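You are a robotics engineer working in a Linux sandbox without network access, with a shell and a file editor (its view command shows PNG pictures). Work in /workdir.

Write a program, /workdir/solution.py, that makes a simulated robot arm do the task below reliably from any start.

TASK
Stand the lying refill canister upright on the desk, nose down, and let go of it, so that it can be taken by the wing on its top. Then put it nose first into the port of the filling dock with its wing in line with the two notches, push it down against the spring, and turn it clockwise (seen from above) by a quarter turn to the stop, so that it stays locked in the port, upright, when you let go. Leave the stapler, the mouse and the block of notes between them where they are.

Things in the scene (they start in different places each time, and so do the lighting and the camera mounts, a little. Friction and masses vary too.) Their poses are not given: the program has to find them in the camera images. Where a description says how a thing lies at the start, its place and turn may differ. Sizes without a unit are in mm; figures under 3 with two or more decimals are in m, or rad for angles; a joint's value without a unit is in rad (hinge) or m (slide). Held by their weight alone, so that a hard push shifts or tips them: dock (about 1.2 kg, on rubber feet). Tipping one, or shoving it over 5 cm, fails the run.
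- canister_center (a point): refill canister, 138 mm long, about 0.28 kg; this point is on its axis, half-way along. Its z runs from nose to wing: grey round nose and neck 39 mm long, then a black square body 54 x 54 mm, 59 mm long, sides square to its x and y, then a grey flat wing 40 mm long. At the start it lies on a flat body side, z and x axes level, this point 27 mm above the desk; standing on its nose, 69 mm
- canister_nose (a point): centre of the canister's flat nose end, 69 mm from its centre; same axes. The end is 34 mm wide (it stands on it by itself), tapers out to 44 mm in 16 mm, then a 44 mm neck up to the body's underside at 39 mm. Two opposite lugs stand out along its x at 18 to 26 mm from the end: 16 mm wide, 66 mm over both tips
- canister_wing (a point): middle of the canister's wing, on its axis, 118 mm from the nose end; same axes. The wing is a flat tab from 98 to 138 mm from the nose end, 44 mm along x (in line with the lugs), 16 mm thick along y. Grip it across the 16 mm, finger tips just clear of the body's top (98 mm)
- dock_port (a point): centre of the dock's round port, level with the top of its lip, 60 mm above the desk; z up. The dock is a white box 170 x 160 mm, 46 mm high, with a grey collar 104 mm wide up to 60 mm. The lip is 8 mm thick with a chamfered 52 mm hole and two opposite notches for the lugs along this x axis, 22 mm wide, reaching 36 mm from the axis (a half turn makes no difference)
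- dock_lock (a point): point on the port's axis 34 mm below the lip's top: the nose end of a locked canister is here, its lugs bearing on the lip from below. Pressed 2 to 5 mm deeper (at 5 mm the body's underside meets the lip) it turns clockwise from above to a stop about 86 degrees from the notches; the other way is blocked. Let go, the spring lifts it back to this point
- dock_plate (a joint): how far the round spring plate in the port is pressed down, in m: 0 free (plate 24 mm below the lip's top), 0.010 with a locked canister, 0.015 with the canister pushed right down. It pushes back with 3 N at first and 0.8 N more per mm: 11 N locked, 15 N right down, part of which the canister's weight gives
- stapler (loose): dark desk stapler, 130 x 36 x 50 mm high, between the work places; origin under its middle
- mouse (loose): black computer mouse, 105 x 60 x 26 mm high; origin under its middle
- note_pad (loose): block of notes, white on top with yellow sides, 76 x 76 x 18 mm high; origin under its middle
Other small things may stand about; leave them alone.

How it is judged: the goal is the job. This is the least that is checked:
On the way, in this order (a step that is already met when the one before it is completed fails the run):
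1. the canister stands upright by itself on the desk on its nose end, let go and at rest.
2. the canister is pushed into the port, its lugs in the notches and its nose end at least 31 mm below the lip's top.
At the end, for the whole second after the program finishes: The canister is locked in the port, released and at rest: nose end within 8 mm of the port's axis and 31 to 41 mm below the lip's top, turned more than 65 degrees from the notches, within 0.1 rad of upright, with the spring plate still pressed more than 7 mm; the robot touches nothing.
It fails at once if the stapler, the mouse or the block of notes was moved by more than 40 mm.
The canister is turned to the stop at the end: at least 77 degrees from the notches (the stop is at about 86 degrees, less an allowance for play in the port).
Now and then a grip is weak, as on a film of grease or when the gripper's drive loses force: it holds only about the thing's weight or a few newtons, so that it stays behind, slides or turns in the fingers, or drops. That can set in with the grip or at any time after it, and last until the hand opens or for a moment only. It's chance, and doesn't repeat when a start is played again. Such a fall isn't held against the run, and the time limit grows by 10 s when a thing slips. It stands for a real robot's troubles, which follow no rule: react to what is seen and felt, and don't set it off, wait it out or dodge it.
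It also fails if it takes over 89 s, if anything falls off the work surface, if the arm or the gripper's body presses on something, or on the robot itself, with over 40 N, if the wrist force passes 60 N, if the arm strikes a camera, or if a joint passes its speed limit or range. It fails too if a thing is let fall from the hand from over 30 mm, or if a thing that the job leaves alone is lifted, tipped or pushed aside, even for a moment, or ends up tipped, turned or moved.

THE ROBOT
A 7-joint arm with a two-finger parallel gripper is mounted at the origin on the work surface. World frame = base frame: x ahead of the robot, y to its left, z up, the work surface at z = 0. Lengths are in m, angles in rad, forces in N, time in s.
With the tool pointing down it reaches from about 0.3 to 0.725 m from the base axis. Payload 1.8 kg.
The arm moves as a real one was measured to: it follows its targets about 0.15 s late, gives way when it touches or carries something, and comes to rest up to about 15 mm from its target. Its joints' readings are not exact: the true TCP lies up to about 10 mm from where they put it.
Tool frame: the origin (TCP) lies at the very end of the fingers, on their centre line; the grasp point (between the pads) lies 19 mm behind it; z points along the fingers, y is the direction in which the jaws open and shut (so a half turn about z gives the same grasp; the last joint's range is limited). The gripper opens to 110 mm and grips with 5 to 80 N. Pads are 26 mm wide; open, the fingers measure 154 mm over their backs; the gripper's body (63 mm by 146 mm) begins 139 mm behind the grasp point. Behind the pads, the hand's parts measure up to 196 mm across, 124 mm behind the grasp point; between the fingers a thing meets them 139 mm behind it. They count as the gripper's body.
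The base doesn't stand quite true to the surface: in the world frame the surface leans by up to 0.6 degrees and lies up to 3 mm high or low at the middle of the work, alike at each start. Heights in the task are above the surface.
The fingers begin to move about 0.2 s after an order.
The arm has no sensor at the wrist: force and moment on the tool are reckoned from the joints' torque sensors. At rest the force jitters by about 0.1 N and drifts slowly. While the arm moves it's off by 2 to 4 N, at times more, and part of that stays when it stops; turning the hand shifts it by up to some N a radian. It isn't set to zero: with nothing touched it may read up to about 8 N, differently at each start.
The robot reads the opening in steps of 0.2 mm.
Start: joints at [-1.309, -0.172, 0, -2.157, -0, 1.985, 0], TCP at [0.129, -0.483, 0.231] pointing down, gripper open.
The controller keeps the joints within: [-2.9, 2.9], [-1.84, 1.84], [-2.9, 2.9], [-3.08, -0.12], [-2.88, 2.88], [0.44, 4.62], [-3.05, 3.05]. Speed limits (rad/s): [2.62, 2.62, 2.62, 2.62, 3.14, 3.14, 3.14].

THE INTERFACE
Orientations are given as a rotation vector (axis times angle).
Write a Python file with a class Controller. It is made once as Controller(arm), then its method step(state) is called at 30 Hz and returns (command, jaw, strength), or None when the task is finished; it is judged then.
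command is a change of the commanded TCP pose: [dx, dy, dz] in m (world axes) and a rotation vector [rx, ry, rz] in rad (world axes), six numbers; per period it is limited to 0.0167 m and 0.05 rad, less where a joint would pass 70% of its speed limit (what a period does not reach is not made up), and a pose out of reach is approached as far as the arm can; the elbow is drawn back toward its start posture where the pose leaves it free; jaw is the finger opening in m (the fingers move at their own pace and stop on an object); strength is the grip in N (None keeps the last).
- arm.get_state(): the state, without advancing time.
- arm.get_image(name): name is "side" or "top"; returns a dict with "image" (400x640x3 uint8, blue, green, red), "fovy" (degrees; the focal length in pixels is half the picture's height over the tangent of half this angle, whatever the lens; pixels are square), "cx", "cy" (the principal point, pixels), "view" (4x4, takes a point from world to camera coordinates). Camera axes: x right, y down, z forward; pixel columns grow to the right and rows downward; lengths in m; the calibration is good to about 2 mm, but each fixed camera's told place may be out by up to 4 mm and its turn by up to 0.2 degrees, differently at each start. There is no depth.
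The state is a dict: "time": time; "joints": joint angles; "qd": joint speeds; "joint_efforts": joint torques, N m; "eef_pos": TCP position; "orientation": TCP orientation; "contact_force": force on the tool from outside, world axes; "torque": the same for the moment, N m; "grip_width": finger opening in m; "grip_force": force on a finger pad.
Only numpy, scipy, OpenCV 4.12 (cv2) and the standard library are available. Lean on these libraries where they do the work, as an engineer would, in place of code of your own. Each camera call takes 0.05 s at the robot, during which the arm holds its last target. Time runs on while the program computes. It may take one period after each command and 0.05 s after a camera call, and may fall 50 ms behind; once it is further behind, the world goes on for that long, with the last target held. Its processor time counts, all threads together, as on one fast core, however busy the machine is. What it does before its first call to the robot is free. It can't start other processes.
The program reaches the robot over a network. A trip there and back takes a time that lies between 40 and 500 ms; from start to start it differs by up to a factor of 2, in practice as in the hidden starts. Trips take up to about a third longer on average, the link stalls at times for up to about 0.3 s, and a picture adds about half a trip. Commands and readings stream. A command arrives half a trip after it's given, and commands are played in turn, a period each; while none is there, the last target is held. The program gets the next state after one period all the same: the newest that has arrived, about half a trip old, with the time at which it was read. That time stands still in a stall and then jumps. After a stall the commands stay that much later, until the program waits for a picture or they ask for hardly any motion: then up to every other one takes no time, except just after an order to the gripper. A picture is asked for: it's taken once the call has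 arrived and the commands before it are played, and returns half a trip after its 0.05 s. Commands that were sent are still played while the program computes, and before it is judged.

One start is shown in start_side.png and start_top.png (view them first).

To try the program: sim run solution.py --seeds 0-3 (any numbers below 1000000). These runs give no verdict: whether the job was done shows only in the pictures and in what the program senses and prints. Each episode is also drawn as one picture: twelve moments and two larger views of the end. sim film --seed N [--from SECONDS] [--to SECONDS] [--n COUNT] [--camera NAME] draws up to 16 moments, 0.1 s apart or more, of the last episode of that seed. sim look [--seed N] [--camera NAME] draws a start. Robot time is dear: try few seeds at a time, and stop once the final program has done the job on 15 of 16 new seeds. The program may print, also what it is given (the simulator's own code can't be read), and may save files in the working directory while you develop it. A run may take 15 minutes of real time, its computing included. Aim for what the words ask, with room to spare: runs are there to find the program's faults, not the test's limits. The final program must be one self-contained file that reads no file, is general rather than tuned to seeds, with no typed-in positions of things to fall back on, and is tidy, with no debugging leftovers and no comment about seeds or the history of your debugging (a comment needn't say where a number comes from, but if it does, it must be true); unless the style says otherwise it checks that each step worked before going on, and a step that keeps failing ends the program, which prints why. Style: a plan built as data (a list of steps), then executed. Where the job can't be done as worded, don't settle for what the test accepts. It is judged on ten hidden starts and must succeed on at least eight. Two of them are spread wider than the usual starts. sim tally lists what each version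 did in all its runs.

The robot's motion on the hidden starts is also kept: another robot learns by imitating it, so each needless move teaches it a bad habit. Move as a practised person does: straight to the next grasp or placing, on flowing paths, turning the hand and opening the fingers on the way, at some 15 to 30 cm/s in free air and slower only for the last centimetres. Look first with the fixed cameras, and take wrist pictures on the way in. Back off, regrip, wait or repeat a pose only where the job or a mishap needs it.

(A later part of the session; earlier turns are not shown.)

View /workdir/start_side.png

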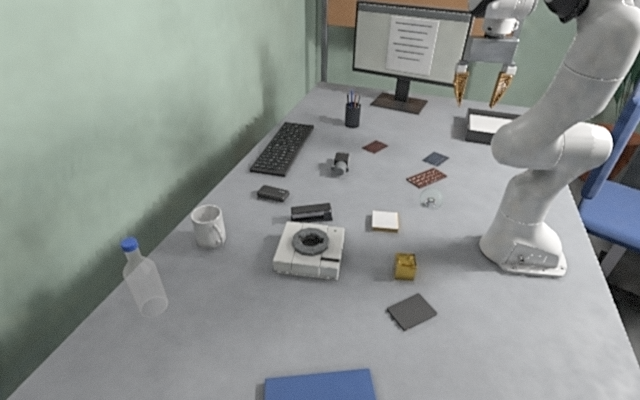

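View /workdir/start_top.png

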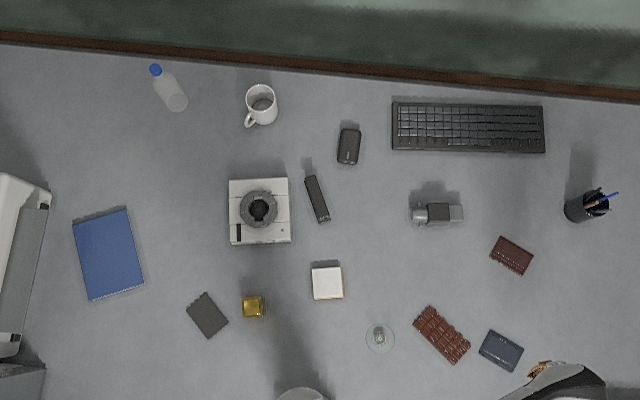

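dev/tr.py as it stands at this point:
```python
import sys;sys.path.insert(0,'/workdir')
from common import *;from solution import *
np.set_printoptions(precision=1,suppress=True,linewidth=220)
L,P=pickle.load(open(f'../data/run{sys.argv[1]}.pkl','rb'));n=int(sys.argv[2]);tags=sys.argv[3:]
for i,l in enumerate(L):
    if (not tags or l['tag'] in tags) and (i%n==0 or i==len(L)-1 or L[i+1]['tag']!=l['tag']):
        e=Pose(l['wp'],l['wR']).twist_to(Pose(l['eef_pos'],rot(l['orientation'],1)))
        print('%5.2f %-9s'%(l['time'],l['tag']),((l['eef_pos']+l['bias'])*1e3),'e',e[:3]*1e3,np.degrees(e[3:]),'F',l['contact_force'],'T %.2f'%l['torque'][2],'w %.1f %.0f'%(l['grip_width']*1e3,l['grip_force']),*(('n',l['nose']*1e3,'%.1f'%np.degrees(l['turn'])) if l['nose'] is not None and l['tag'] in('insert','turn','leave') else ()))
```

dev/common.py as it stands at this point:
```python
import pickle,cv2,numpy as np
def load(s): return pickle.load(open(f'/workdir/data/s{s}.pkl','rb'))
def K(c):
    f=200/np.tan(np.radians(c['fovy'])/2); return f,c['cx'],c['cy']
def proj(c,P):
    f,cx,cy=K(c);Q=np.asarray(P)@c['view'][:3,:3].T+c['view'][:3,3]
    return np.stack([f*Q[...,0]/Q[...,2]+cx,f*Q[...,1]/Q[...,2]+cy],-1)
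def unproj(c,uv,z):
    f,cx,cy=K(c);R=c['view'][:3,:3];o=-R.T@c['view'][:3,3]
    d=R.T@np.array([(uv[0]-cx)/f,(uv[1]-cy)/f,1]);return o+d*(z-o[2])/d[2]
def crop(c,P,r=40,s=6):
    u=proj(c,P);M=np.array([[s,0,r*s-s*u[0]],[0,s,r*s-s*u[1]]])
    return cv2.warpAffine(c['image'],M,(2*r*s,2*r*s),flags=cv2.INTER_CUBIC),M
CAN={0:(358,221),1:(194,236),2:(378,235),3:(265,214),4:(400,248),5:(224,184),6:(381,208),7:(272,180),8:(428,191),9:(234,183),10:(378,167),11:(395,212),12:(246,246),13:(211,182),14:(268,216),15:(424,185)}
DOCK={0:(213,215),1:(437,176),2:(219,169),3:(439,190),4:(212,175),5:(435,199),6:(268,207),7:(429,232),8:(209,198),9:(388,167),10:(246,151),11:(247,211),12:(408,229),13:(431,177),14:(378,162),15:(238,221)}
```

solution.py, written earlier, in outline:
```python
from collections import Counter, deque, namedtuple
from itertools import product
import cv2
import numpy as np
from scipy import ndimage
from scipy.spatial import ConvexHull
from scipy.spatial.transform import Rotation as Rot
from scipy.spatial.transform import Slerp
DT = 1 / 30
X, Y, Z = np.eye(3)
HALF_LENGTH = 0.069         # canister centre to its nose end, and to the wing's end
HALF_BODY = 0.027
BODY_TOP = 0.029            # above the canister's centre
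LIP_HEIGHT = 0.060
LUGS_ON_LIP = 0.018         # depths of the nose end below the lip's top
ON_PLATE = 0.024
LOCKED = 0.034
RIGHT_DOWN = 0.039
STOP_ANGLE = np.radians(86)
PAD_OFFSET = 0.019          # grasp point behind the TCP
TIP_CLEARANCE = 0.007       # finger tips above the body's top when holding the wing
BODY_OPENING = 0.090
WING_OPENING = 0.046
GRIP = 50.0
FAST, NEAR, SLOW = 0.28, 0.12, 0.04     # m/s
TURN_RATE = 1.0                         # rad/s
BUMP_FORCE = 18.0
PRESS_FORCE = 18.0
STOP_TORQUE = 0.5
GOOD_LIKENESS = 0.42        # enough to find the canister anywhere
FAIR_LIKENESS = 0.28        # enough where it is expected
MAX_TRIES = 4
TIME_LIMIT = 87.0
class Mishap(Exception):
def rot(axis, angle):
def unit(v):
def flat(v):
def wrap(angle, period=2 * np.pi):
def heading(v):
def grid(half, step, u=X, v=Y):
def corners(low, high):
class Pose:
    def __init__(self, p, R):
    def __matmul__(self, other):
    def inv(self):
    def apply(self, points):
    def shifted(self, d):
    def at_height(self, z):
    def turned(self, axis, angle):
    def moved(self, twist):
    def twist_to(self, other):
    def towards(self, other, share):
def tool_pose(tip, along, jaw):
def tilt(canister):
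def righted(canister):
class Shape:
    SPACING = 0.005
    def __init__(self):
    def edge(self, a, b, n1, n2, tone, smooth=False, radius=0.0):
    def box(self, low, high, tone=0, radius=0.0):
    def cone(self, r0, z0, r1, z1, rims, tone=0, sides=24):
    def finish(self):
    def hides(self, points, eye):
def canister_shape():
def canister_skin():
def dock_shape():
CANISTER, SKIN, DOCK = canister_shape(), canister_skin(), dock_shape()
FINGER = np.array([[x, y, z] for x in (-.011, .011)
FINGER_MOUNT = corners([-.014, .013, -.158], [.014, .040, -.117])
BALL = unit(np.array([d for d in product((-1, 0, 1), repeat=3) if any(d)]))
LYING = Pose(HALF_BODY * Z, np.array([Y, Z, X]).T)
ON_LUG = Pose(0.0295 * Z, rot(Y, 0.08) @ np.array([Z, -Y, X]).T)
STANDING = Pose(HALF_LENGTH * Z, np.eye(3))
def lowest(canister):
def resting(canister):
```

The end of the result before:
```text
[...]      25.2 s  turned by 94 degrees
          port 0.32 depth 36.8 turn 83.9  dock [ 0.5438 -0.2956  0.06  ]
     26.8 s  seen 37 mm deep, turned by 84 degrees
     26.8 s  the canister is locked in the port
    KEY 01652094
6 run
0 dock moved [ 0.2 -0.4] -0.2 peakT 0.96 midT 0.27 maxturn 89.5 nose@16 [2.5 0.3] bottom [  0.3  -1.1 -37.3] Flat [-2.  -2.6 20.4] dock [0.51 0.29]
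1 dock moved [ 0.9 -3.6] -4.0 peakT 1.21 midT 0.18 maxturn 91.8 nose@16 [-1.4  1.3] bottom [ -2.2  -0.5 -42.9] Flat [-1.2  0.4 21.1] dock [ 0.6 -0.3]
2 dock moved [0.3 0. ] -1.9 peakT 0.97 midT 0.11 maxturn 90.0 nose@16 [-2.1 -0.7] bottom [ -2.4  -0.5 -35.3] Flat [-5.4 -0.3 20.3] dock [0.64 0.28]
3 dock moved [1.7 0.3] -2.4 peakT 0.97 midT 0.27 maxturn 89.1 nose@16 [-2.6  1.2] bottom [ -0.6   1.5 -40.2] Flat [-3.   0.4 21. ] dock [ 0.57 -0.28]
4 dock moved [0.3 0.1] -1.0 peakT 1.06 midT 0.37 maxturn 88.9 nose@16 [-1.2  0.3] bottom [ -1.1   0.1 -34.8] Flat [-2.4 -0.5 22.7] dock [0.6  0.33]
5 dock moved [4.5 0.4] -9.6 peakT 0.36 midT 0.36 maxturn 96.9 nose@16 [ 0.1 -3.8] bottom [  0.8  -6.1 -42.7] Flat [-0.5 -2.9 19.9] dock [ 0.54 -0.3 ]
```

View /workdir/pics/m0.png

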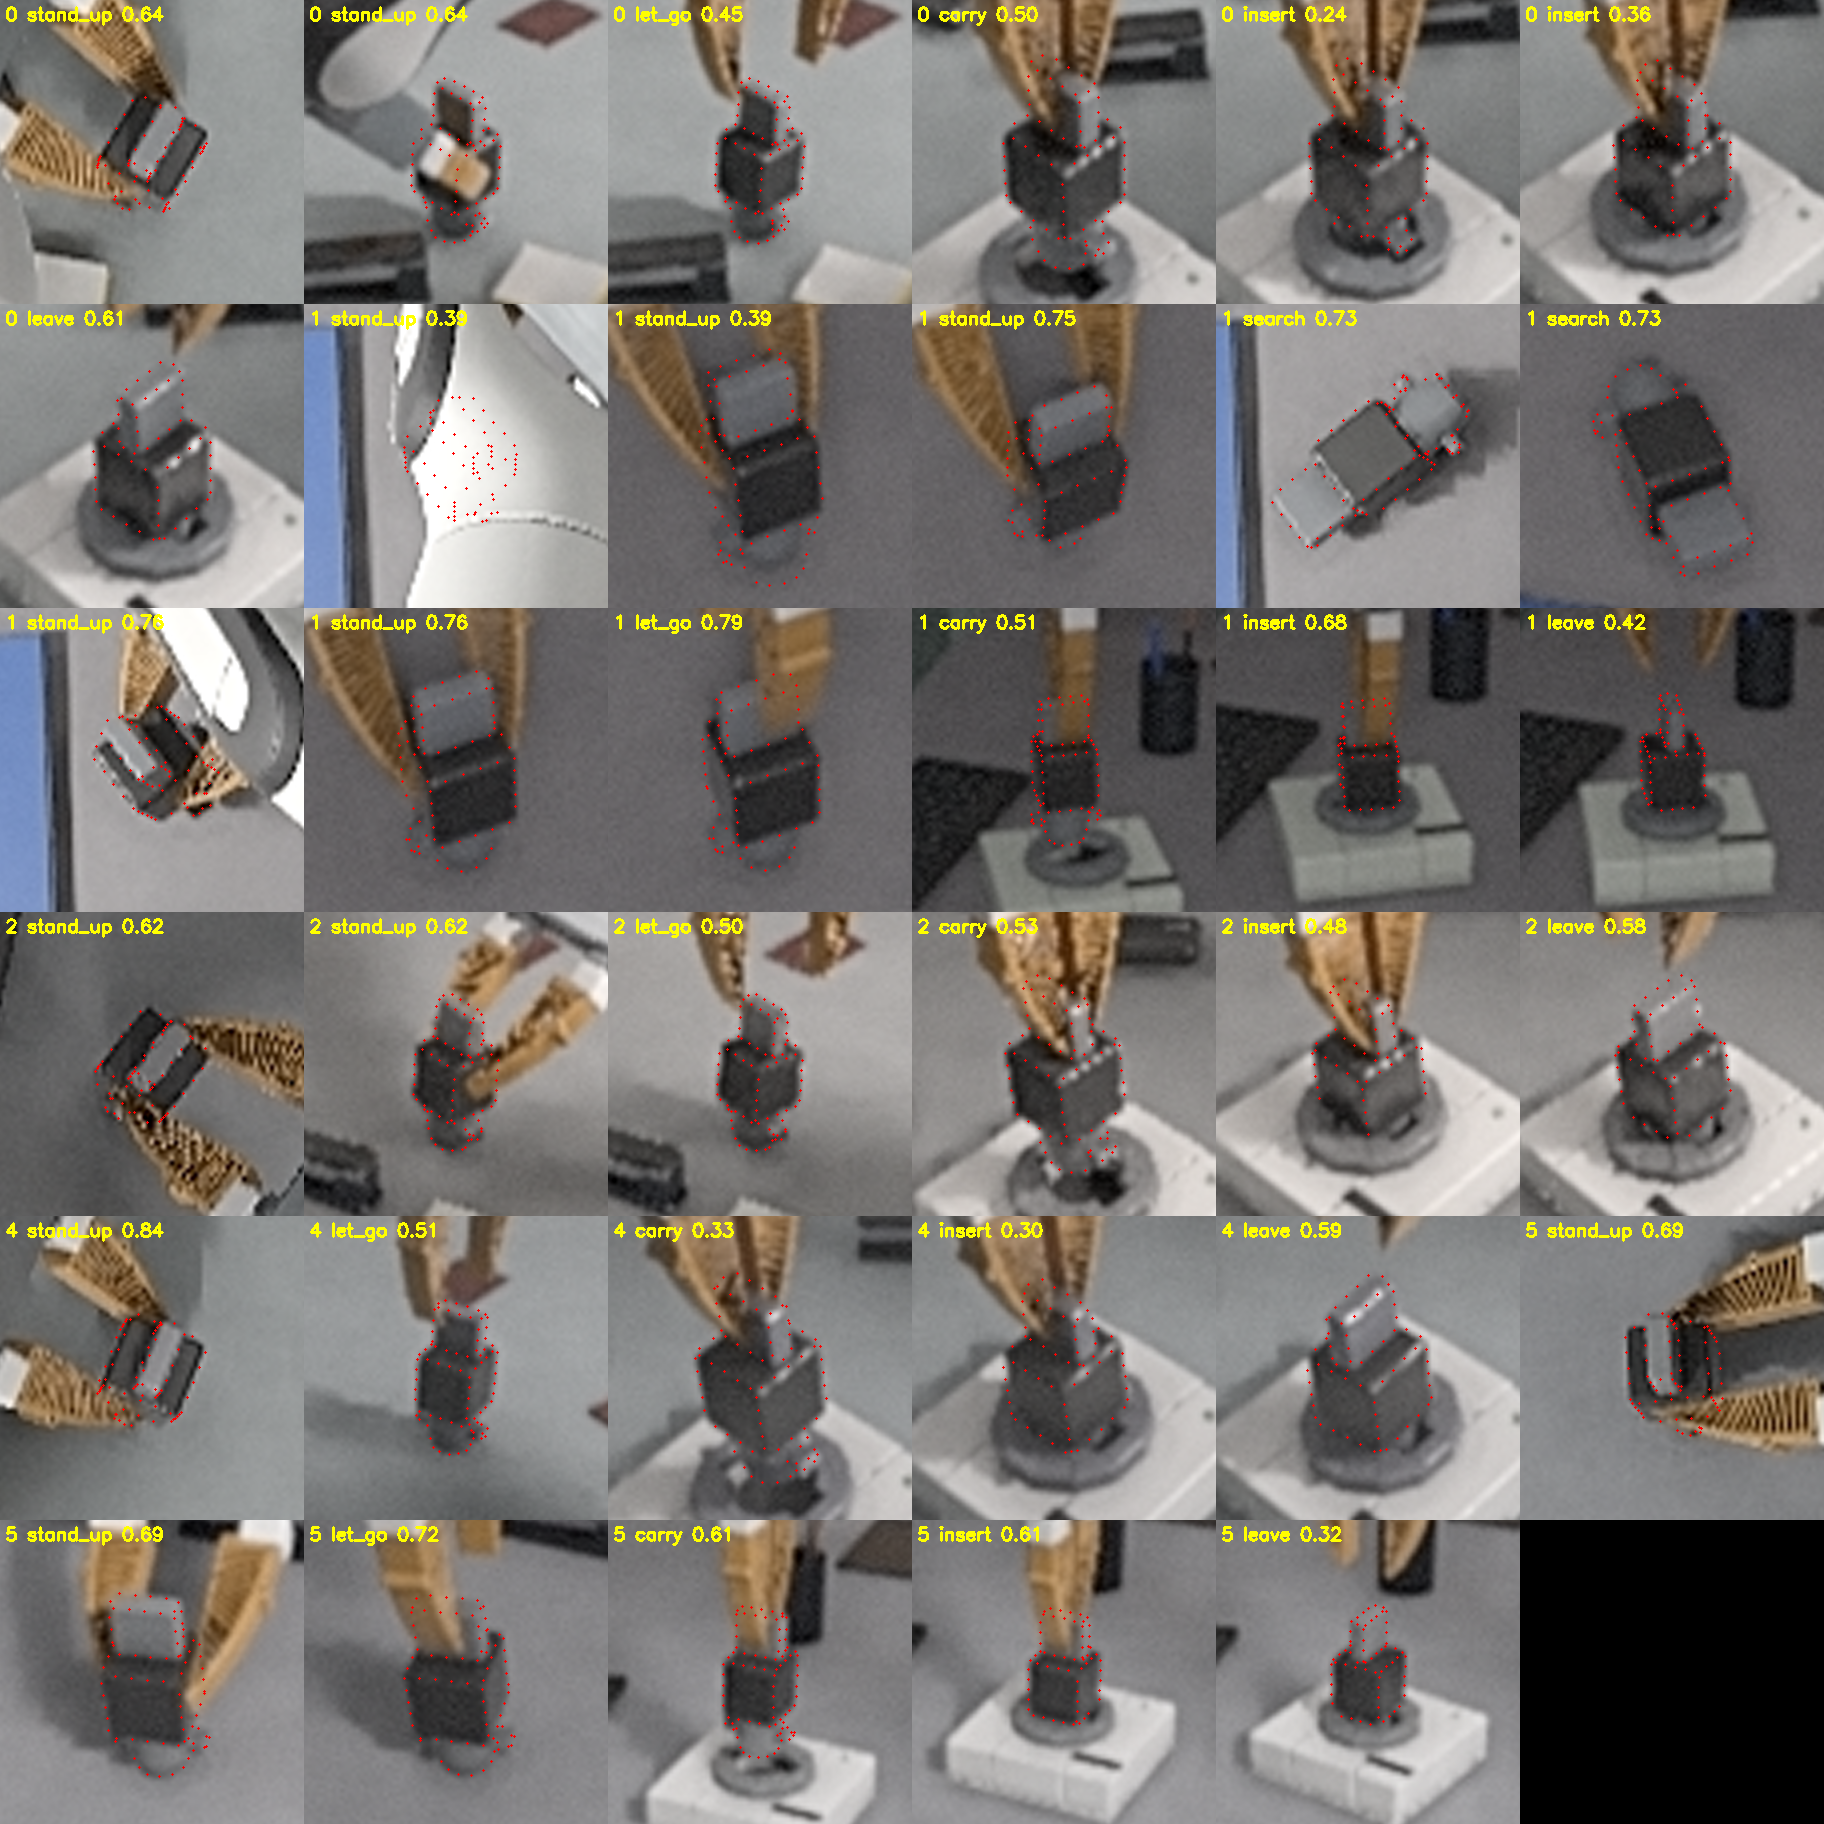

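```bash
cd /workdir/dev; python3 tr.py 5 3 insert turn leave | cut -c1-170; python3 tr.py 0 3 insert | cut -c1-170; python3 - <<'E'
import sys;sys.path.insert(0,'/workdir')
from common import *;from solution import *
ims=[]
for s in range(6):
  for p in pickle.load(open(f'../data/run{s}.pkl','rb'))[1]:
    if p['tag']=='stand_up' and 'top' in p and s in(0,1,2,5):
        st=p['st'];T=Pose(st['eef_pos'],rot(st['orientation'],1));print(s,st['joints'].round(2))
        for n in('top','side'):
            if n not in p: continue
            v=View(p[n]);im=p[n]['image'].copy()
            for pts,o in robot_parts(T,st['grip_width'],st['joints']): cv2.polylines(im,[cv2.convexHull(np.rint(v.project(pts)).astype('i'))],True,(0,0,255))
            ims.append(im)
ims+=[ims[0]*0]*(-len(ims)%3)
cv2.imwrite('../pics/m0.png',np.vstack([np.hstack(ims[i:i+3]) for i in range(0,len(ims),3)]))
E
```

View /workdir/pics/m0.png

```text
18.96 insert    [ 541.8 -296.5  183.7] e [-2.7 -1.4 -2.8] [ 0.  -0.2  0.1] F [-0.4 -5.  -2.8] T 0.52 w 13.9 50 n [ 3.   1.8 14.2] -0.3
19.30 insert    [ 544.8 -294.8  183.5] e [ 1.8  0.9 -0.6] [ 0.2 -0.3  0.3] F [-1.2 -4.9 -2.9] T 0.66 w 13.9 50 n [ 4.1  2.1 14.5] -0.3
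19.40 insert    [ 545.1 -294.8  183.6] e [3.6 1.6 4.1] [ 0.3 -0.4  0.3] F [-0.9 -4.8 -3.1] T 0.55 w 13.9 50 n [ 4.4  2.1 14.6] -0.3
19.50 insert    [ 544.9 -295.   183.5] e [3.6 1.4 9. ] [ 0.3 -0.4  0.2] F [-0.4 -5.2 -3.3] T 0.53 w 13.9 50 n [ 4.3  2.  14.5] -0.2
19.60 insert    [ 544.3 -296.   183. ] e [ 2.9  0.4 13.1] [ 0.4 -0.4  0.1] F [ 0.3 -5.3 -2.2] T 0.34 w 13.9 50 n [ 3.6  1.2 13.9] -0.1
19.70 insert    [ 543.  -296.4  179.3] e [ 1.7 -0.  12.9] [ 0.6 -0.1 -0. ] F [ 1.  -5.  -1.8] T 0.13 w 13.9 50 n [ 1.8  1.1 10.3] 0.0
19.80 insert    [ 542.4 -296.1  172.7] e [ 1.1  0.3 10.9] [ 0.8  0.3 -0. ] F [ 0.5 -5.1 -2.5] T 0.34 w 13.9 50 n [0.4 1.8 3.7] 0.0
19.90 insert    [ 543.  -296.   166.4] e [1.7 0.4 7.2] [ 0.8  0.5 -0.1] F [-0.9 -5.9 -3.9] T 0.68 w 13.9 50 n [ 0.6  1.9 -2.6] 0.1
20.00 insert    [ 544.1 -296.4  165.1] e [2.8 0.  7.3] [ 0.6  0.5 -0. ] F [-1.  -5.6  3.2] T 0.59 w 13.9 50 n [ 1.8  1.3 -3.9] 0.0
20.10 insert    [ 544.3 -296.6  165.1] e [ 3.  -0.1  7.9] [ 0.6  0.5 -0. ] F [-1.9 -5.1  3. ] T 0.62 w 13.9 50 n [ 2.1  1.  -3.9] 0.0
20.20 insert    [ 544.8 -296.9  165.1] e [ 3.4 -0.5  8. ] [ 0.5  0.4 -0. ] F [-1.7 -4.9  2.1] T 0.57 w 13.9 50 n [ 2.7  0.5 -3.9] 0.0
20.30 insert    [ 545.6 -297.8  164.2] e [ 4.2 -1.3  7.1] [ 0.3  0.2 -0.1] F [-1.  -6.1 -2.5] T 0.64 w 13.9 50 n [ 3.8 -0.8 -4.8] 0.1
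20.40 insert    [ 545.5 -299.4  160.8] e [ 4.1 -2.9  3.8] [-0.   0.1 -0. ] F [-1.3 -6.4 -3.2] T 0.67 w 13.9 50 n [ 4.  -3.  -8.2] 0.0
20.50 insert    [ 544.8 -299.8  158.2] e [ 3.5 -3.3  1.2] [-0.2  0.1 -0.1] F [ 0.4 -5.9 -4.1] T 0.29 w 13.9 50 n [  3.3  -3.6 -10.8] 0.1
20.60 insert    [ 544.6 -299.8  157.5] e [ 3.3 -3.4  2.1] [-0.2  0.1 -0. ] F [ 0.8 -6.3 -3.6] T 0.27 w 13.9 50 n [  3.2  -3.8 -11.5] 0.0
20.70 insert    [ 544.3 -299.5  158. ] e [ 3.  -3.1  6.6] [-0.3 -0.  -0. ] F [ 0.7 -6.8 -3.4] T 0.34 w 13.9 50 n [  3.   -3.5 -11. ] 0.0
20.80 insert    [ 543.9 -299.1  158.2] e [ 2.5 -2.7 11.7] [-0.3 -0.1 -0. ] F [ 0.1 -7.1 -2.4] T 0.43 w 13.9 50 n [  2.7  -3.2 -10.9] 0.0
20.90 insert    [ 542.8 -299.1  156. ] e [ 1.5 -2.7 14.6] [-0.3 -0.1  0. ] F [-0.1 -7.5 -1.1] T 0.49 w 13.9 50 n [  1.7  -3.3 -13. ] -0.0
21.00 insert    [ 540.6 -299.7  150.6] e [-0.7 -3.3 14.2] [-0.5 -0.   0. ] F [-0.1 -8.7 -1.4] T 0.54 w 13.9 50 n [ -0.6  -4.2 -18.4] -0.0
21.10 insert    [ 539.9 -300.8  145.3] e [-1.4 -4.4 13.8] [-0.7 -0.3  0. ] F [ 1.5 -8.9 -1.4] T 0.23 w 13.9 50 n [ -0.9  -5.7 -23.8] -0.0
21.20 insert    [ 539.4 -301.1  141. ] e [-2.  -4.6 14.5] [-0.8 -0.4  0. ] F [  0.8 -10.3   1.8] T 0.47 w 13.9 50 n [ -1.3  -6.1 -28.1] -0.0
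21.30 insert    [ 539.4 -301.1  139.1] e [-1.9 -4.6 17.7] [-0.8 -0.5  0. ] F [  1.1 -10.1   4. ] T 0.29 w 13.9 50 n [ -1.   -6.1 -29.9] -0.0
21.40 insert    [ 539.4 -301.1  137.5] e [-2.  -4.7 21.1] [-0.7 -0.5 -0. ] F [ 0.8 -8.8  5.3] T 0.23 w 13.9 50 n [ -1.   -6.  -31.5] 0.0
21.50 insert    [ 539.4 -301.2  134.8] e [-1.9 -4.8 23.1] [-0.7 -0.5 -0. ] F [ 0.9 -8.5  8. ] T 0.11 w 13.9 50 n [ -0.9  -6.  -34.3] 0.0
21.60 insert    [ 539.7 -301.3  131.5] e [-1.6 -4.8 24.3] [-0.6 -0.5 -0. ] F [-0.  -9.4  9.5] T 0.29 w 13.9 50 n [ -0.7  -5.9 -37.5] 0.0
21.69 insert    [ 540.  -301.4  128.8] e [-1.3 -5.  25.2] [-0.5 -0.4 -0. ] F [ 0.3 -8.6 10.7] T 0.24 w 13.9 50 n [ -0.5  -6.  -40.3] 0.0
21.80 insert    [ 540.9 -301.7  126.6] e [-0.4 -5.3 25.4] [-0.5 -0.5 -0. ] F [-0.4 -7.6 14.9] T 0.33 w 13.9 50 n [  0.6  -6.3 -42.5] 0.0
21.90 insert    [ 541.  -301.7  126.4] e [-0.3 -5.3 26.8] [-0.5 -0.5 -0. ] F [-0.9 -7.5 16. ] T 0.29 w 13.9 50 n [  0.8  -6.2 -42.6] 0.0
21.97 insert    [ 541.  -301.7  126.4] e [-0.3 -5.3 27.4] [-0.4 -0.6 -0.1] F [-0.9 -7.8 17.1] T 0.29 w 13.9 50 n [  0.8  -6.1 -42.7] 0.1
22.00 turn      [ 541.1 -301.7  126.4] e [-0.3 -5.3 27.3] [-0.4 -0.6  0.2] F [-0.8 -7.8 17.1] T 0.30 w 13.9 50 n [  0.9  -6.  -42.8] 0.1
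22.24 turn      [ 541.1 -301.7  126.3] e [-0.4 -5.2 27. ] [-0.4 -0.6  1.9] F [-0.8 -7.7 18.6] T 0.29 w 13.9 50 n [  1.   -6.  -42.8] 0.1
22.34 turn      [ 541.1 -301.7  126.2] e [-0.6 -5.1 26.8] [-0.4 -0.6  4.2] F [-1.  -7.6 18.8] T 0.28 w 13.9 50 n [  0.9  -6.  -42.8] 0.1
22.44 turn      [ 541.1 -301.8  126.2] e [-0.9 -5.1 26.5] [-0.4 -0.6  7. ] F [-0.4 -7.5 19. ] T 0.35 w 13.9 50 n [  0.9  -6.  -42.8] 0.2
22.54 turn      [ 541.1 -301.8  126.2] e [-1.2 -4.9 26.3] [-0.4 -0.6  9.5] F [-1.2 -7.3 18.3] T 0.57 w 13.9 50 n [  0.9  -6.  -42.8] 1.2
22.63 turn      [ 541.1 -301.7  126.2] e [-1.5 -4.7 26.2] [-0.4 -0.6 12. ] F [-1.2 -7.4 18.6] T 0.53 w 13.9 50 n [  1.   -5.8 -42.8] 3.1
22.73 turn      [ 541.1 -301.8  126.3] e [-1.9 -4.4 26. ] [-0.4 -0.6 14.6] F [-0.8 -7.4 18. ] T 0.37 w 13.9 50 n [  1.1  -5.8 -42.8] 5.9
22.84 turn      [ 541.3 -301.9  126.3] e [-2.1 -4.1 25.8] [-0.4 -0.6 16.3] F [-0.9 -8.2 17.4] T 0.31 w 13.9 50 n [  1.4  -5.7 -42.8] 9.9
22.94 turn      [ 541.6 -302.1  126.3] e [-2.2 -4.  25.7] [-0.4 -0.7 17.4] F [-1.5 -9.7 17.3] T 0.36 w 13.9 50 n [  1.8  -5.8 -42.8] 14.5
23.04 turn      [ 541.8 -302.6  126.3] e [-2.3 -4.  25.6] [-0.4 -0.7 17.9] F [-1.1 -8.3 16.8] T 0.05 w 13.9 50 n [  2.1  -6.1 -42.8] 19.8
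23.14 turn      [ 541.5 -303.1  126.2] e [-2.8 -4.  25.5] [-0.4 -0.7 18.1] F [-2.4 -8.2 17.5] T 0.05 w 13.9 50 n [  1.9  -6.5 -42.8] 25.3
23.24 turn      [ 541.4 -303.2  126.2] e [-3.1 -3.7 25.3] [-0.5 -0.6 18.2] F [-2.4 -6.2 19.6] T -0.21 w 13.9 50 n [  1.9  -6.5 -42.8] 31.0
23.34 turn      [ 541.3 -303.5  126.3] e [-3.4 -3.4 25. ] [-0.6 -0.6 18.2] F [-2.4 -5.7 18.8] T -0.03 w 13.9 50 n [  2.   -6.8 -42.8] 36.6
23.44 turn      [ 541.4 -304.1  126.3] e [-3.4 -3.5 24.8] [-0.6 -0.6 18.3] F [-2.5 -5.8 19. ] T -0.23 w 13.9 50 n [  2.2  -7.4 -42.7] 42.3
23.54 turn      [ 541.2 -304.5  126.3] e [-3.6 -3.4 24.6] [-0.7 -0.6 18.3] F [-3.2 -6.3 17. ] T -0.34 w 13.9 50 n [  2.2  -7.8 -42.7] 48.0
23.64 turn      [ 541.2 -304.8  126.3] e [-3.7 -3.1 24.5] [-0.6 -0.6 18.3] F [-3.  -5.5 18.7] T -0.44 w 13.9 50 n [  2.4  -8.  -42.7] 53.7
23.74 turn      [ 541.2 -305.   126.3] e [-3.7 -2.8 24.3] [-0.6 -0.6 17.8] F [-3.8 -6.  18.7] T -0.53 w 13.9 50 n [  2.6  -8.  -42.7] 59.5
23.84 turn      [ 541.  -305.4  126.3] e [-3.8 -2.9 24.1] [-0.7 -0.7 16. ] F [-3.3 -7.  17.9] T -0.94 w 13.9 50 n [  2.7  -8.4 -42.7] 65.2
23.94 turn      [ 540.9 -305.8  126.4] e [-3.9 -3.  23.9] [-0.7 -0.7 13.3] F [-3.7 -4.9 17.7] T -0.60 w 13.9 50 n [  2.8  -8.8 -42.7] 70.7
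24.04 turn      [ 540.9 -306.   126.3] e [-3.7 -3.  23.7] [-0.6 -0.7 10.7] F [-4.  -4.8 19.1] T -0.62 w 13.9 50 n [  3.1  -9.  -42.7] 75.3
24.14 turn      [ 541.  -306.2  126.4] e [-3.6 -3.1 23.5] [-0.6 -0.8  8.6] F [-4.7 -5.2 19. ] T -0.70 w 13.9 50 n [  3.4  -9.2 -42.7] 79.0
24.24 turn      [ 540.9 -306.1  126.4] e [-3.7 -2.9 23.2] [-0.6 -0.8  7.3] F [-3.9 -4.7 18.6] T -0.74 w 13.9 50 n [  3.4  -9.1 -42.6] 81.7
24.34 turn      [ 540.5 -305.8  126.4] e [-4.1 -2.4 23. ] [-0.5 -0.7  6.8] F [-4.6 -3.3 18.7] T -0.47 w 13.9 50 n [  2.9  -8.7 -42.6] 83.7
24.44 turn      [ 540.  -305.5  126.4] e [-4.5 -2.  22.9] [-0.5 -0.6  6.6] F [-4.8 -3.3 17.8] T -0.42 w 13.9 50 n [  2.3  -8.3 -42.6] 85.3
24.54 turn      [ 539.8 -305.4  126.4] e [-4.7 -1.8 22.8] [-0.5 -0.6  6.7] F [-4.7 -3.8 17.1] T -0.24 w 13.9 50 n [  2.   -8.1 -42.6] 86.6
24.64 turn      [ 539.8 -305.4  126.4] e [-4.6 -1.6 22.7] [-0.5 -0.6  7.1] F [-4.5 -4.2 16.7] T -0.14 w 14.0 50 n [  2.1  -8.1 -42.6] 87.7
24.73 turn      [ 539.8 -305.4  126.5] e [-4.6 -1.5 22.6] [-0.5 -0.6  7.6] F [-4.1 -4.3 17.3] T -0.02 w 14.2 51 n [  2.1  -8.2 -42.6] 88.6
24.83 turn      [ 539.8 -305.4  126.4] e [-4.5 -1.4 22.5] [-0.5 -0.6  8.1] F [-3.  -4.3 16.2] T 0.10 w 14.3 51 n [  2.1  -8.2 -42.6] 89.6
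24.94 turn      [ 539.8 -305.4  126.4] e [-4.4 -1.3 22.5] [-0.5 -0.6  8.4] F [-0.9 -4.3 14.4] T 0.18 w 14.5 52 n [  2.2  -8.2 -42.6] 90.7
25.04 turn      [ 540.6 -305.5  126.4] e [-3.6 -1.3 22.5] [-0.5 -0.6  8.5] F [-1.4 -3.5 16.6] T 0.21 w 14.5 52 n [  3.1  -8.3 -42.6] 92.1
25.14 turn      [ 541.2 -305.5  126.4] e [-2.9 -1.2 22.5] [-0.5 -0.7  8.5] F [-0.5 -5.  17. ] T -0.05 w 14.5 51 n [  3.8  -8.4 -42.6] 93.4
25.17 turn      [ 541.3 -305.5  126.4] e [-2.7 -1.1 22.5] [-0.5 -0.7  8.6] F [-0.4 -4.9 16. ] T -0.02 w 14.5 51 n [  4.   -8.4 -42.6] 93.8
25.24 leave     [ 541.8 -305.5  126.4] e [-2.3 -1.1 18.6] [-0.5 -0.7  6.4] F [-0.9 -4.8 15.8] T 0.05 w 14.5 51 n [  4.5  -8.4 -42.6] 94.8
25.34 leave     [ 542.3 -305.5  126.4] e [-1.8 -1.1  4.2] [-0.5 -0.7  0.6] F [-1.5 -3.8 15.5] T 0.31 w 14.5 51 n [  5.1  -8.5 -42.6] 96.3
25.44 leave     [ 542.9 -305.4  126.7] e [-1.2 -1.1 -3.7] [-0.5 -0.8 -2.5] F [-1.2 -4.6  9.5] T -0.02 w 14.3 51 n [  5.8  -8.4 -42.3] 96.9
25.54 leave     [ 543.8 -304.8  127.6] e [-0.3 -0.4 -2.8] [-0.4 -0.9 -2.1] F [-1.9 -5.7  2.4] T -0.41 w 14.2 50
25.64 leave     [ 544.2 -304.7  131.7] e [ 0.1 -0.3  1.3] [-0.1 -0.7 -0.8] F [-0.8 -5.6 -0. ] T -0.63 w 14.0 50
25.74 leave     [ 543.9 -304.4  132.1] e [-0.2 -0.   1.8] [ 0.  -0.6 -0.4] F [ 0.1 -5.6 -1.3] T -0.79 w 14.5 22
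25.84 leave     [ 544.6 -303.4  132.3] e [ 0.  0. -0.] [ 0. -0.  0.] F [ 1.4 -4.   0.2] T -0.84 w 38.5 0
25.94 leave     [ 545.8 -301.8  132.5] e [ 1.2  1.6 -1.2] [ 0.1 -0.1  0.2] F [ 2.  -3.8 -0. ] T -0.91 w 45.1 0
26.04 leave     [ 546.2 -301.3  132.5] e [ 1.6  2.1 -7.6] [ 0.1 -0.1  0.2] F [ 2.2 -3.7 -1.2] T -0.95 w 45.9 0
26.14 leave     [ 546.1 -301.8  133.2] e [  1.5   1.6 -20.5] [ 0.1 -0.1  0.1] F [ 2.5 -4.2 -1.2] T -1.02 w 46.1 0
26.24 leave     [ 544.3 -302.5  136.4] e [ -0.3   1.  -35.5] [0.3 0.3 0.1] F [ 2.9 -3.2 -3.4] T -0.91 w 46.1 0
26.34 leave     [ 543.9 -304.2  145.5] e [ -0.8  -0.8 -42.9] [0.2 0.5 0.2] F [ 3.4 -3.5 -2.5] T -0.91 w 46.1 0
26.44 leave     [ 544.6 -305.2  162.4] e [  0.   -1.8 -36. ] [0.1 0.5 0.3] F [ 2.  -4.2 -3.6] T -0.94 w 46.1 0
26.54 leave     [ 544.9 -305.   183.5] e [  0.3  -1.6 -18.4] [0.1 0.3 0.3] F [ 2.5 -3.9 -0.5] T -0.89 w 46.1 0
26.64 leave     [ 543.9 -304.2  200.7] e [-0.8 -0.7 -1.6] [0.1 0.2 0.4] F [ 1.1 -3.3 -0.3] T -0.75 w 46.1 0
16.54 insert    [516.3 285.6 184.5] e [-1.3 -0.1  1.1] [-0.   0.2 -0. ] F [-0.8  3.5 -8.7] T 0.13 w 13.9 50 n [-3.5 -0.1 17.5] 0.0
16.64 insert    [516.1 285.5 184.6] e [-2.9 -0.1  5.2] [-0.1  0.2 -0. ] F [-1.5  3.8 -9.2] T 0.16 w 13.9 50 n [-3.7 -0.3 17.5] 0.0
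16.73 insert    [516.2 285.2 184.3] e [-3.2 -0.4  9.9] [-0.1  0.2 -0.1] F [-1.4  4.  -8.7] T 0.16 w 13.9 50 n [-3.6 -0.6 17.3] 0.1
16.84 insert    [516.2 284.4 182.7] e [-3.3 -1.3 13.2] [-0.2  0.3 -0.1] F [-0.7  3.6 -8.1] T 0.14 w 13.9 50 n [-3.9 -1.7 15.7] 0.1
16.94 insert    [515.8 283.3 178.9] e [-3.7 -2.3 13.3] [-0.4  0.6 -0.1] F [-0.8  1.5 -8.8] T 0.06 w 13.9 50 n [-4.8 -3.  11.9] 0.1
17.04 insert    [516.2 283.5 173.7] e [-3.3 -2.2 11. ] [-0.5  0.8 -0.1] F [-1.4  2.7 -6.3] T 0.13 w 13.9 50 n [-4.8 -3.1  6.7] 0.1
17.14 insert    [517.3 284.5 168.4] e [-2.2 -1.1  7.8] [-0.5  0.9 -0.1] F [-1.5  3.2 -7.3] T 0.14 w 13.9 50 n [-3.9 -2.   1.5] 0.1
17.24 insert    [518.5 285.7 164.5] e [-0.9  0.1  5.4] [-0.4  0.9 -0.1] F [-2.   2.2 -8.4] T 0.13 w 13.9 50 n [-2.6 -0.7 -2.5] 0.1
17.34 insert    [519.8 286.7 162.2] e [0.3 1.  5.1] [-0.4  0.8 -0.1] F [-1.4  1.7 -8.9] T 0.08 w 13.9 50 n [-1.1  0.3 -4.8] 0.1
17.44 insert    [520.8 287.3 161.4] e [1.4 1.7 8.6] [-0.3  0.5 -0. ] F [-2.   0.4 -8.8] T 0.09 w 13.9 50 n [ 0.4  1.2 -5.6] 0.0
17.54 insert    [522.5 288.3 161.5] e [ 3.1  2.7 11.1] [-0.2  0.2 -0. ] F [-2.3  0.4 -9.6] T 0.11 w 13.9 50 n [ 2.6  2.3 -5.5] 0.0
17.64 insert    [523.4 288.7 160. ] e [3.9 3.1 9.6] [-0.1  0.  -0. ] F [-2.2  1.  -9.9] T 0.12 w 13.9 50 n [ 3.9  2.9 -7. ] 0.0
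17.74 insert    [522.1 287.8 155.4] e [2.7 2.2 5. ] [-0.1 -0.  -0. ] F [-3.7  3.5 -9.1] T 0.22 w 13.9 50 n [  2.7   1.9 -11.6] 0.0
17.84 insert    [521.5 287.3 152.7] e [2.1 1.7 3.1] [-0.1 -0.  -0. ] F [-2.8  4.4 -8.7] T 0.22 w 13.9 50 n [  2.1   1.4 -14.3] 0.0
17.94 insert    [522.  287.4 152.7] e [2.5 1.7 6.2] [-0.1 -0.1 -0. ] F [-1.8  4.  -8.2] T 0.16 w 13.9 50 n [  2.8   1.5 -14.4] 0.0
18.04 insert    [522.3 287.2 152.8] e [ 2.9  1.6 11.3] [-0.1 -0.2 -0.1] F [-1.1  3.9 -7.3] T 0.15 w 13.9 50 n [  3.3   1.3 -14.3] 0.1
18.14 insert    [521.9 286.5 151.5] e [ 2.4  0.8 15. ] [-0.2 -0.2 -0.1] F [-0.6  4.  -6.9] T 0.16 w 13.9 50 n [  2.8   0.5 -15.6] 0.1
18.24 insert    [521.3 286.5 150.6] e [ 1.8  0.9 19. ] [-0.2 -0.2 -0. ] F [-3.2  3.4  1.5] T 0.14 w 13.9 50 n [  2.2   0.5 -16.5] 0.0
18.34 insert    [520.9 286.6 150.1] e [ 1.5  1.  22.1] [-0.2 -0.3 -0. ] F [-3.5  2.5  5.7] T 0.07 w 13.9 50 n [  2.    0.6 -17. ] 0.0
18.59 insert    [522.2 284.6 149.3] e [0. 0. 0.] [-0. -0.  0.] F [-4.5  2.6 13.2] T 0.05 w 13.9 50 n [  3.7  -1.2 -18.1] -0.0
18.69 insert    [522.2 284.6 149.5] e [ 0.  -0.  -0.1] [ 0.  -0.1 -0. ] F [-3.8  2.8  9.2] T 0.10 w 13.9 50 n [  3.8  -1.2 -17.9] -0.0
18.79 insert    [522.3 284.9 150.2] e [ 0.1  0.2 -1.1] [ 0.  -0.1  0. ] F [-2.4  1.8 -1.3] T 0.08 w 13.9 50 n [  4.1  -1.  -17.2] -0.0
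18.89 insert    [522.4 284.8 150.3] e [ 0.2  0.2 -4.6] [-0.  -0.2  0. ] F [-2.3  1.9 -1.5] T 0.07 w 13.9 50 n [  4.2  -1.1 -17.1] -0.0
18.99 insert    [522.5 284.8 150.5] e [ 0.3  0.2 -8.4] [-0.  -0.2  0. ] F [-1.9  1.7 -4. ] T 0.07 w 13.9 50 n [  4.3  -1.1 -16.9] -0.0
19.09 insert    [522.6 284.7 150.8] e [  0.4   0.1 -10.1] [-0.  -0.2  0. ] F [-0.9  1.5 -6.8] T 0.07 w 13.9 50 n [  4.6  -1.2 -16.6] -0.0
19.19 insert    [523.1 284.7 151.3] e [  0.9   0.  -10. ] [-0.  -0.3 -0. ] F [-1.4  2.8 -9. ] T 0.14 w 13.9 50 n [  5.2  -1.3 -16.1] -0.0
19.29 insert    [523.7 284.8 152.9] e [ 1.9  0.  -7.7] [-0.1 -0.4 -0. ] F [-1.2  3.1 -9.5] T 0.14 w 13.9 50 n [  5.8  -1.2 -14.5] -0.0
19.39 insert    [523.9 284.9 154.8] e [ 3.6 -0.4 -5.7] [-0.2 -0.7  0. ] F [-2.   2.4 -9.7] T 0.14 w 13.9 50 n [  6.1  -1.1 -12.6] -0.0
19.49 insert    [523.4 284.5 155.3] e [ 3.9 -1.1 -4.9] [-0.3 -0.8  0.1] F [-1.   2.8 -9.2] T 0.13 w 13.9 50 n [  5.4  -1.6 -12.1] -0.1
19.59 insert    [521.7 283.6 154.8] e [ 2.3 -2.  -4.1] [-0.4 -0.5  0.1] F [ 0.1  4.3 -8.8] T 0.14 w 13.9 50 n [  3.2  -2.8 -12.6] -0.1
19.69 insert    [520.  283.5 154.4] e [ 0.6 -2.2 -3.5] [-0.5 -0.2  0.1] F [-0.6  3.5 -7. ] T 0.13 w 13.9 50 n [  1.   -3.1 -13. ] -0.1
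19.79 insert    [519.2 283.7 154. ] e [-0.2 -1.9 -3.2] [-0.4 -0.1  0.1] F [-0.6  3.7 -6.9] T 0.13 w 13.9 50 n [ -0.1  -2.7 -13.3] -0.1
19.89 insert    [518.8 283.7 153. ] e [-0.6 -1.9 -3.7] [-0.4  0.   0.1] F [-0.8  3.6 -7.5] T 0.14 w 13.9 50 n [ -0.7  -2.6 -14.3] -0.1
19.99 insert    [518.5 283.8 152.1] e [-1.  -1.9 -3.9] [-0.4  0.2  0.1] F [-0.6  3.5 -6.8] T 0.12 w 13.9 50 n [ -1.3  -2.6 -15.2] -0.1
20.09 insert    [518.3 283.9 151.9] e [-1.2 -1.7 -1.4] [-0.3  0.2  0.1] F [-0.7  4.2 -7.1] T 0.15 w 13.9 50 n [ -1.6  -2.3 -15.5] -0.1
20.19 insert    [518.1 284.2 151.8] e [-1.3 -1.5  3.3] [-0.3  0.3  0. ] F [-0.7  4.  -6.9] T 0.14 w 13.9 50 n [ -1.8  -2.  -15.5] -0.0
20.29 insert    [517.8 284.2 151.1] e [-1.6 -1.4  7.6] [-0.2  0.3  0. ] F [-0.9  3.4 -7.1] T 0.13 w 13.9 50 n [ -2.3  -1.9 -16.2] -0.0
20.39 insert    [518.1 284.5 148.9] e [-1.4 -1.1 10.4] [-0.2  0.4  0. ] F [-0.1  2.9 -5.9] T 0.07 w 13.9 50 n [ -2.2  -1.5 -18.4] -0.0
20.49 insert    [518.9 285.1 144.7] e [-0.6 -0.6 11.2] [-0.1  0.4  0. ] F [ 0.6  2.6 -4.6] T 0.07 w 13.9 50 n [ -1.3  -0.9 -22.6] -0.0
20.59 insert    [519.3 285.  141.4] e [-0.2 -0.6 12.9] [-0.1  0.4  0. ] F [ 0.3  2.9 -1.6] T 0.10 w 13.9 50 n [ -0.9  -0.8 -25.9] -0.0
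20.69 insert    [519.3 284.9 139.5] e [-0.1 -0.8 16. ] [-0.1  0.3  0. ] F [-0.1  2.5 -0. ] T 0.11 w 13.9 50 n [ -0.7  -0.9 -27.8] -0.0
20.79 insert    [519.2 284.7 137.2] e [-0.2 -0.9 17.8] [-0.   0.2  0. ] F [-0.8  2.8  3.1] T 0.16 w 13.9 50 n [ -0.5  -0.9 -30.2] -0.0
20.88 insert    [519.2 284.6 134.7] e [-0.2 -1.  18.4] [0. 0. 0.] F [-2.3  1.9  4.7] T 0.17 w 13.9 50 n [ -0.3  -1.  -32.7] -0.0
20.99 insert    [519.3 284.4 131.9] e [-0.1 -1.2 18.4] [ 0.1 -0.1  0. ] F [-2.4  1.8  6.9] T 0.17 w 13.9 50 n [  0.   -1.  -35.5] -0.0
21.09 insert    [519.4 284.4 130.1] e [-0.1 -1.3 18.2] [ 0.1 -0.2  0. ] F [-3.3  0.6 13. ] T 0.17 w 13.9 50 n [  0.2  -1.  -37.2] -0.0
21.19 insert    [519.4 284.3 130. ] e [-0.  -1.3 18.2] [ 0.1 -0.2  0. ] F [-3.7  0.9 12.6] T 0.17 w 13.9 50 n [  0.3  -1.1 -37.3] -0.0
0 [ 0.06  0.54  0.13 -1.81 -0.64  1.69  2.61]
1 [-2.12 -0.81  2.24 -1.68  1.2   1.51  0.59]
1 [ 0.21  0.53  0.19 -1.81  0.62  2.03  0.92]
2 [-0.59  0.2  -0.2  -2.41  1.11  2.04 -2.55]
5 [-0.35  0.78  0.38 -1.78  1.04  1.97 -2.42]
```

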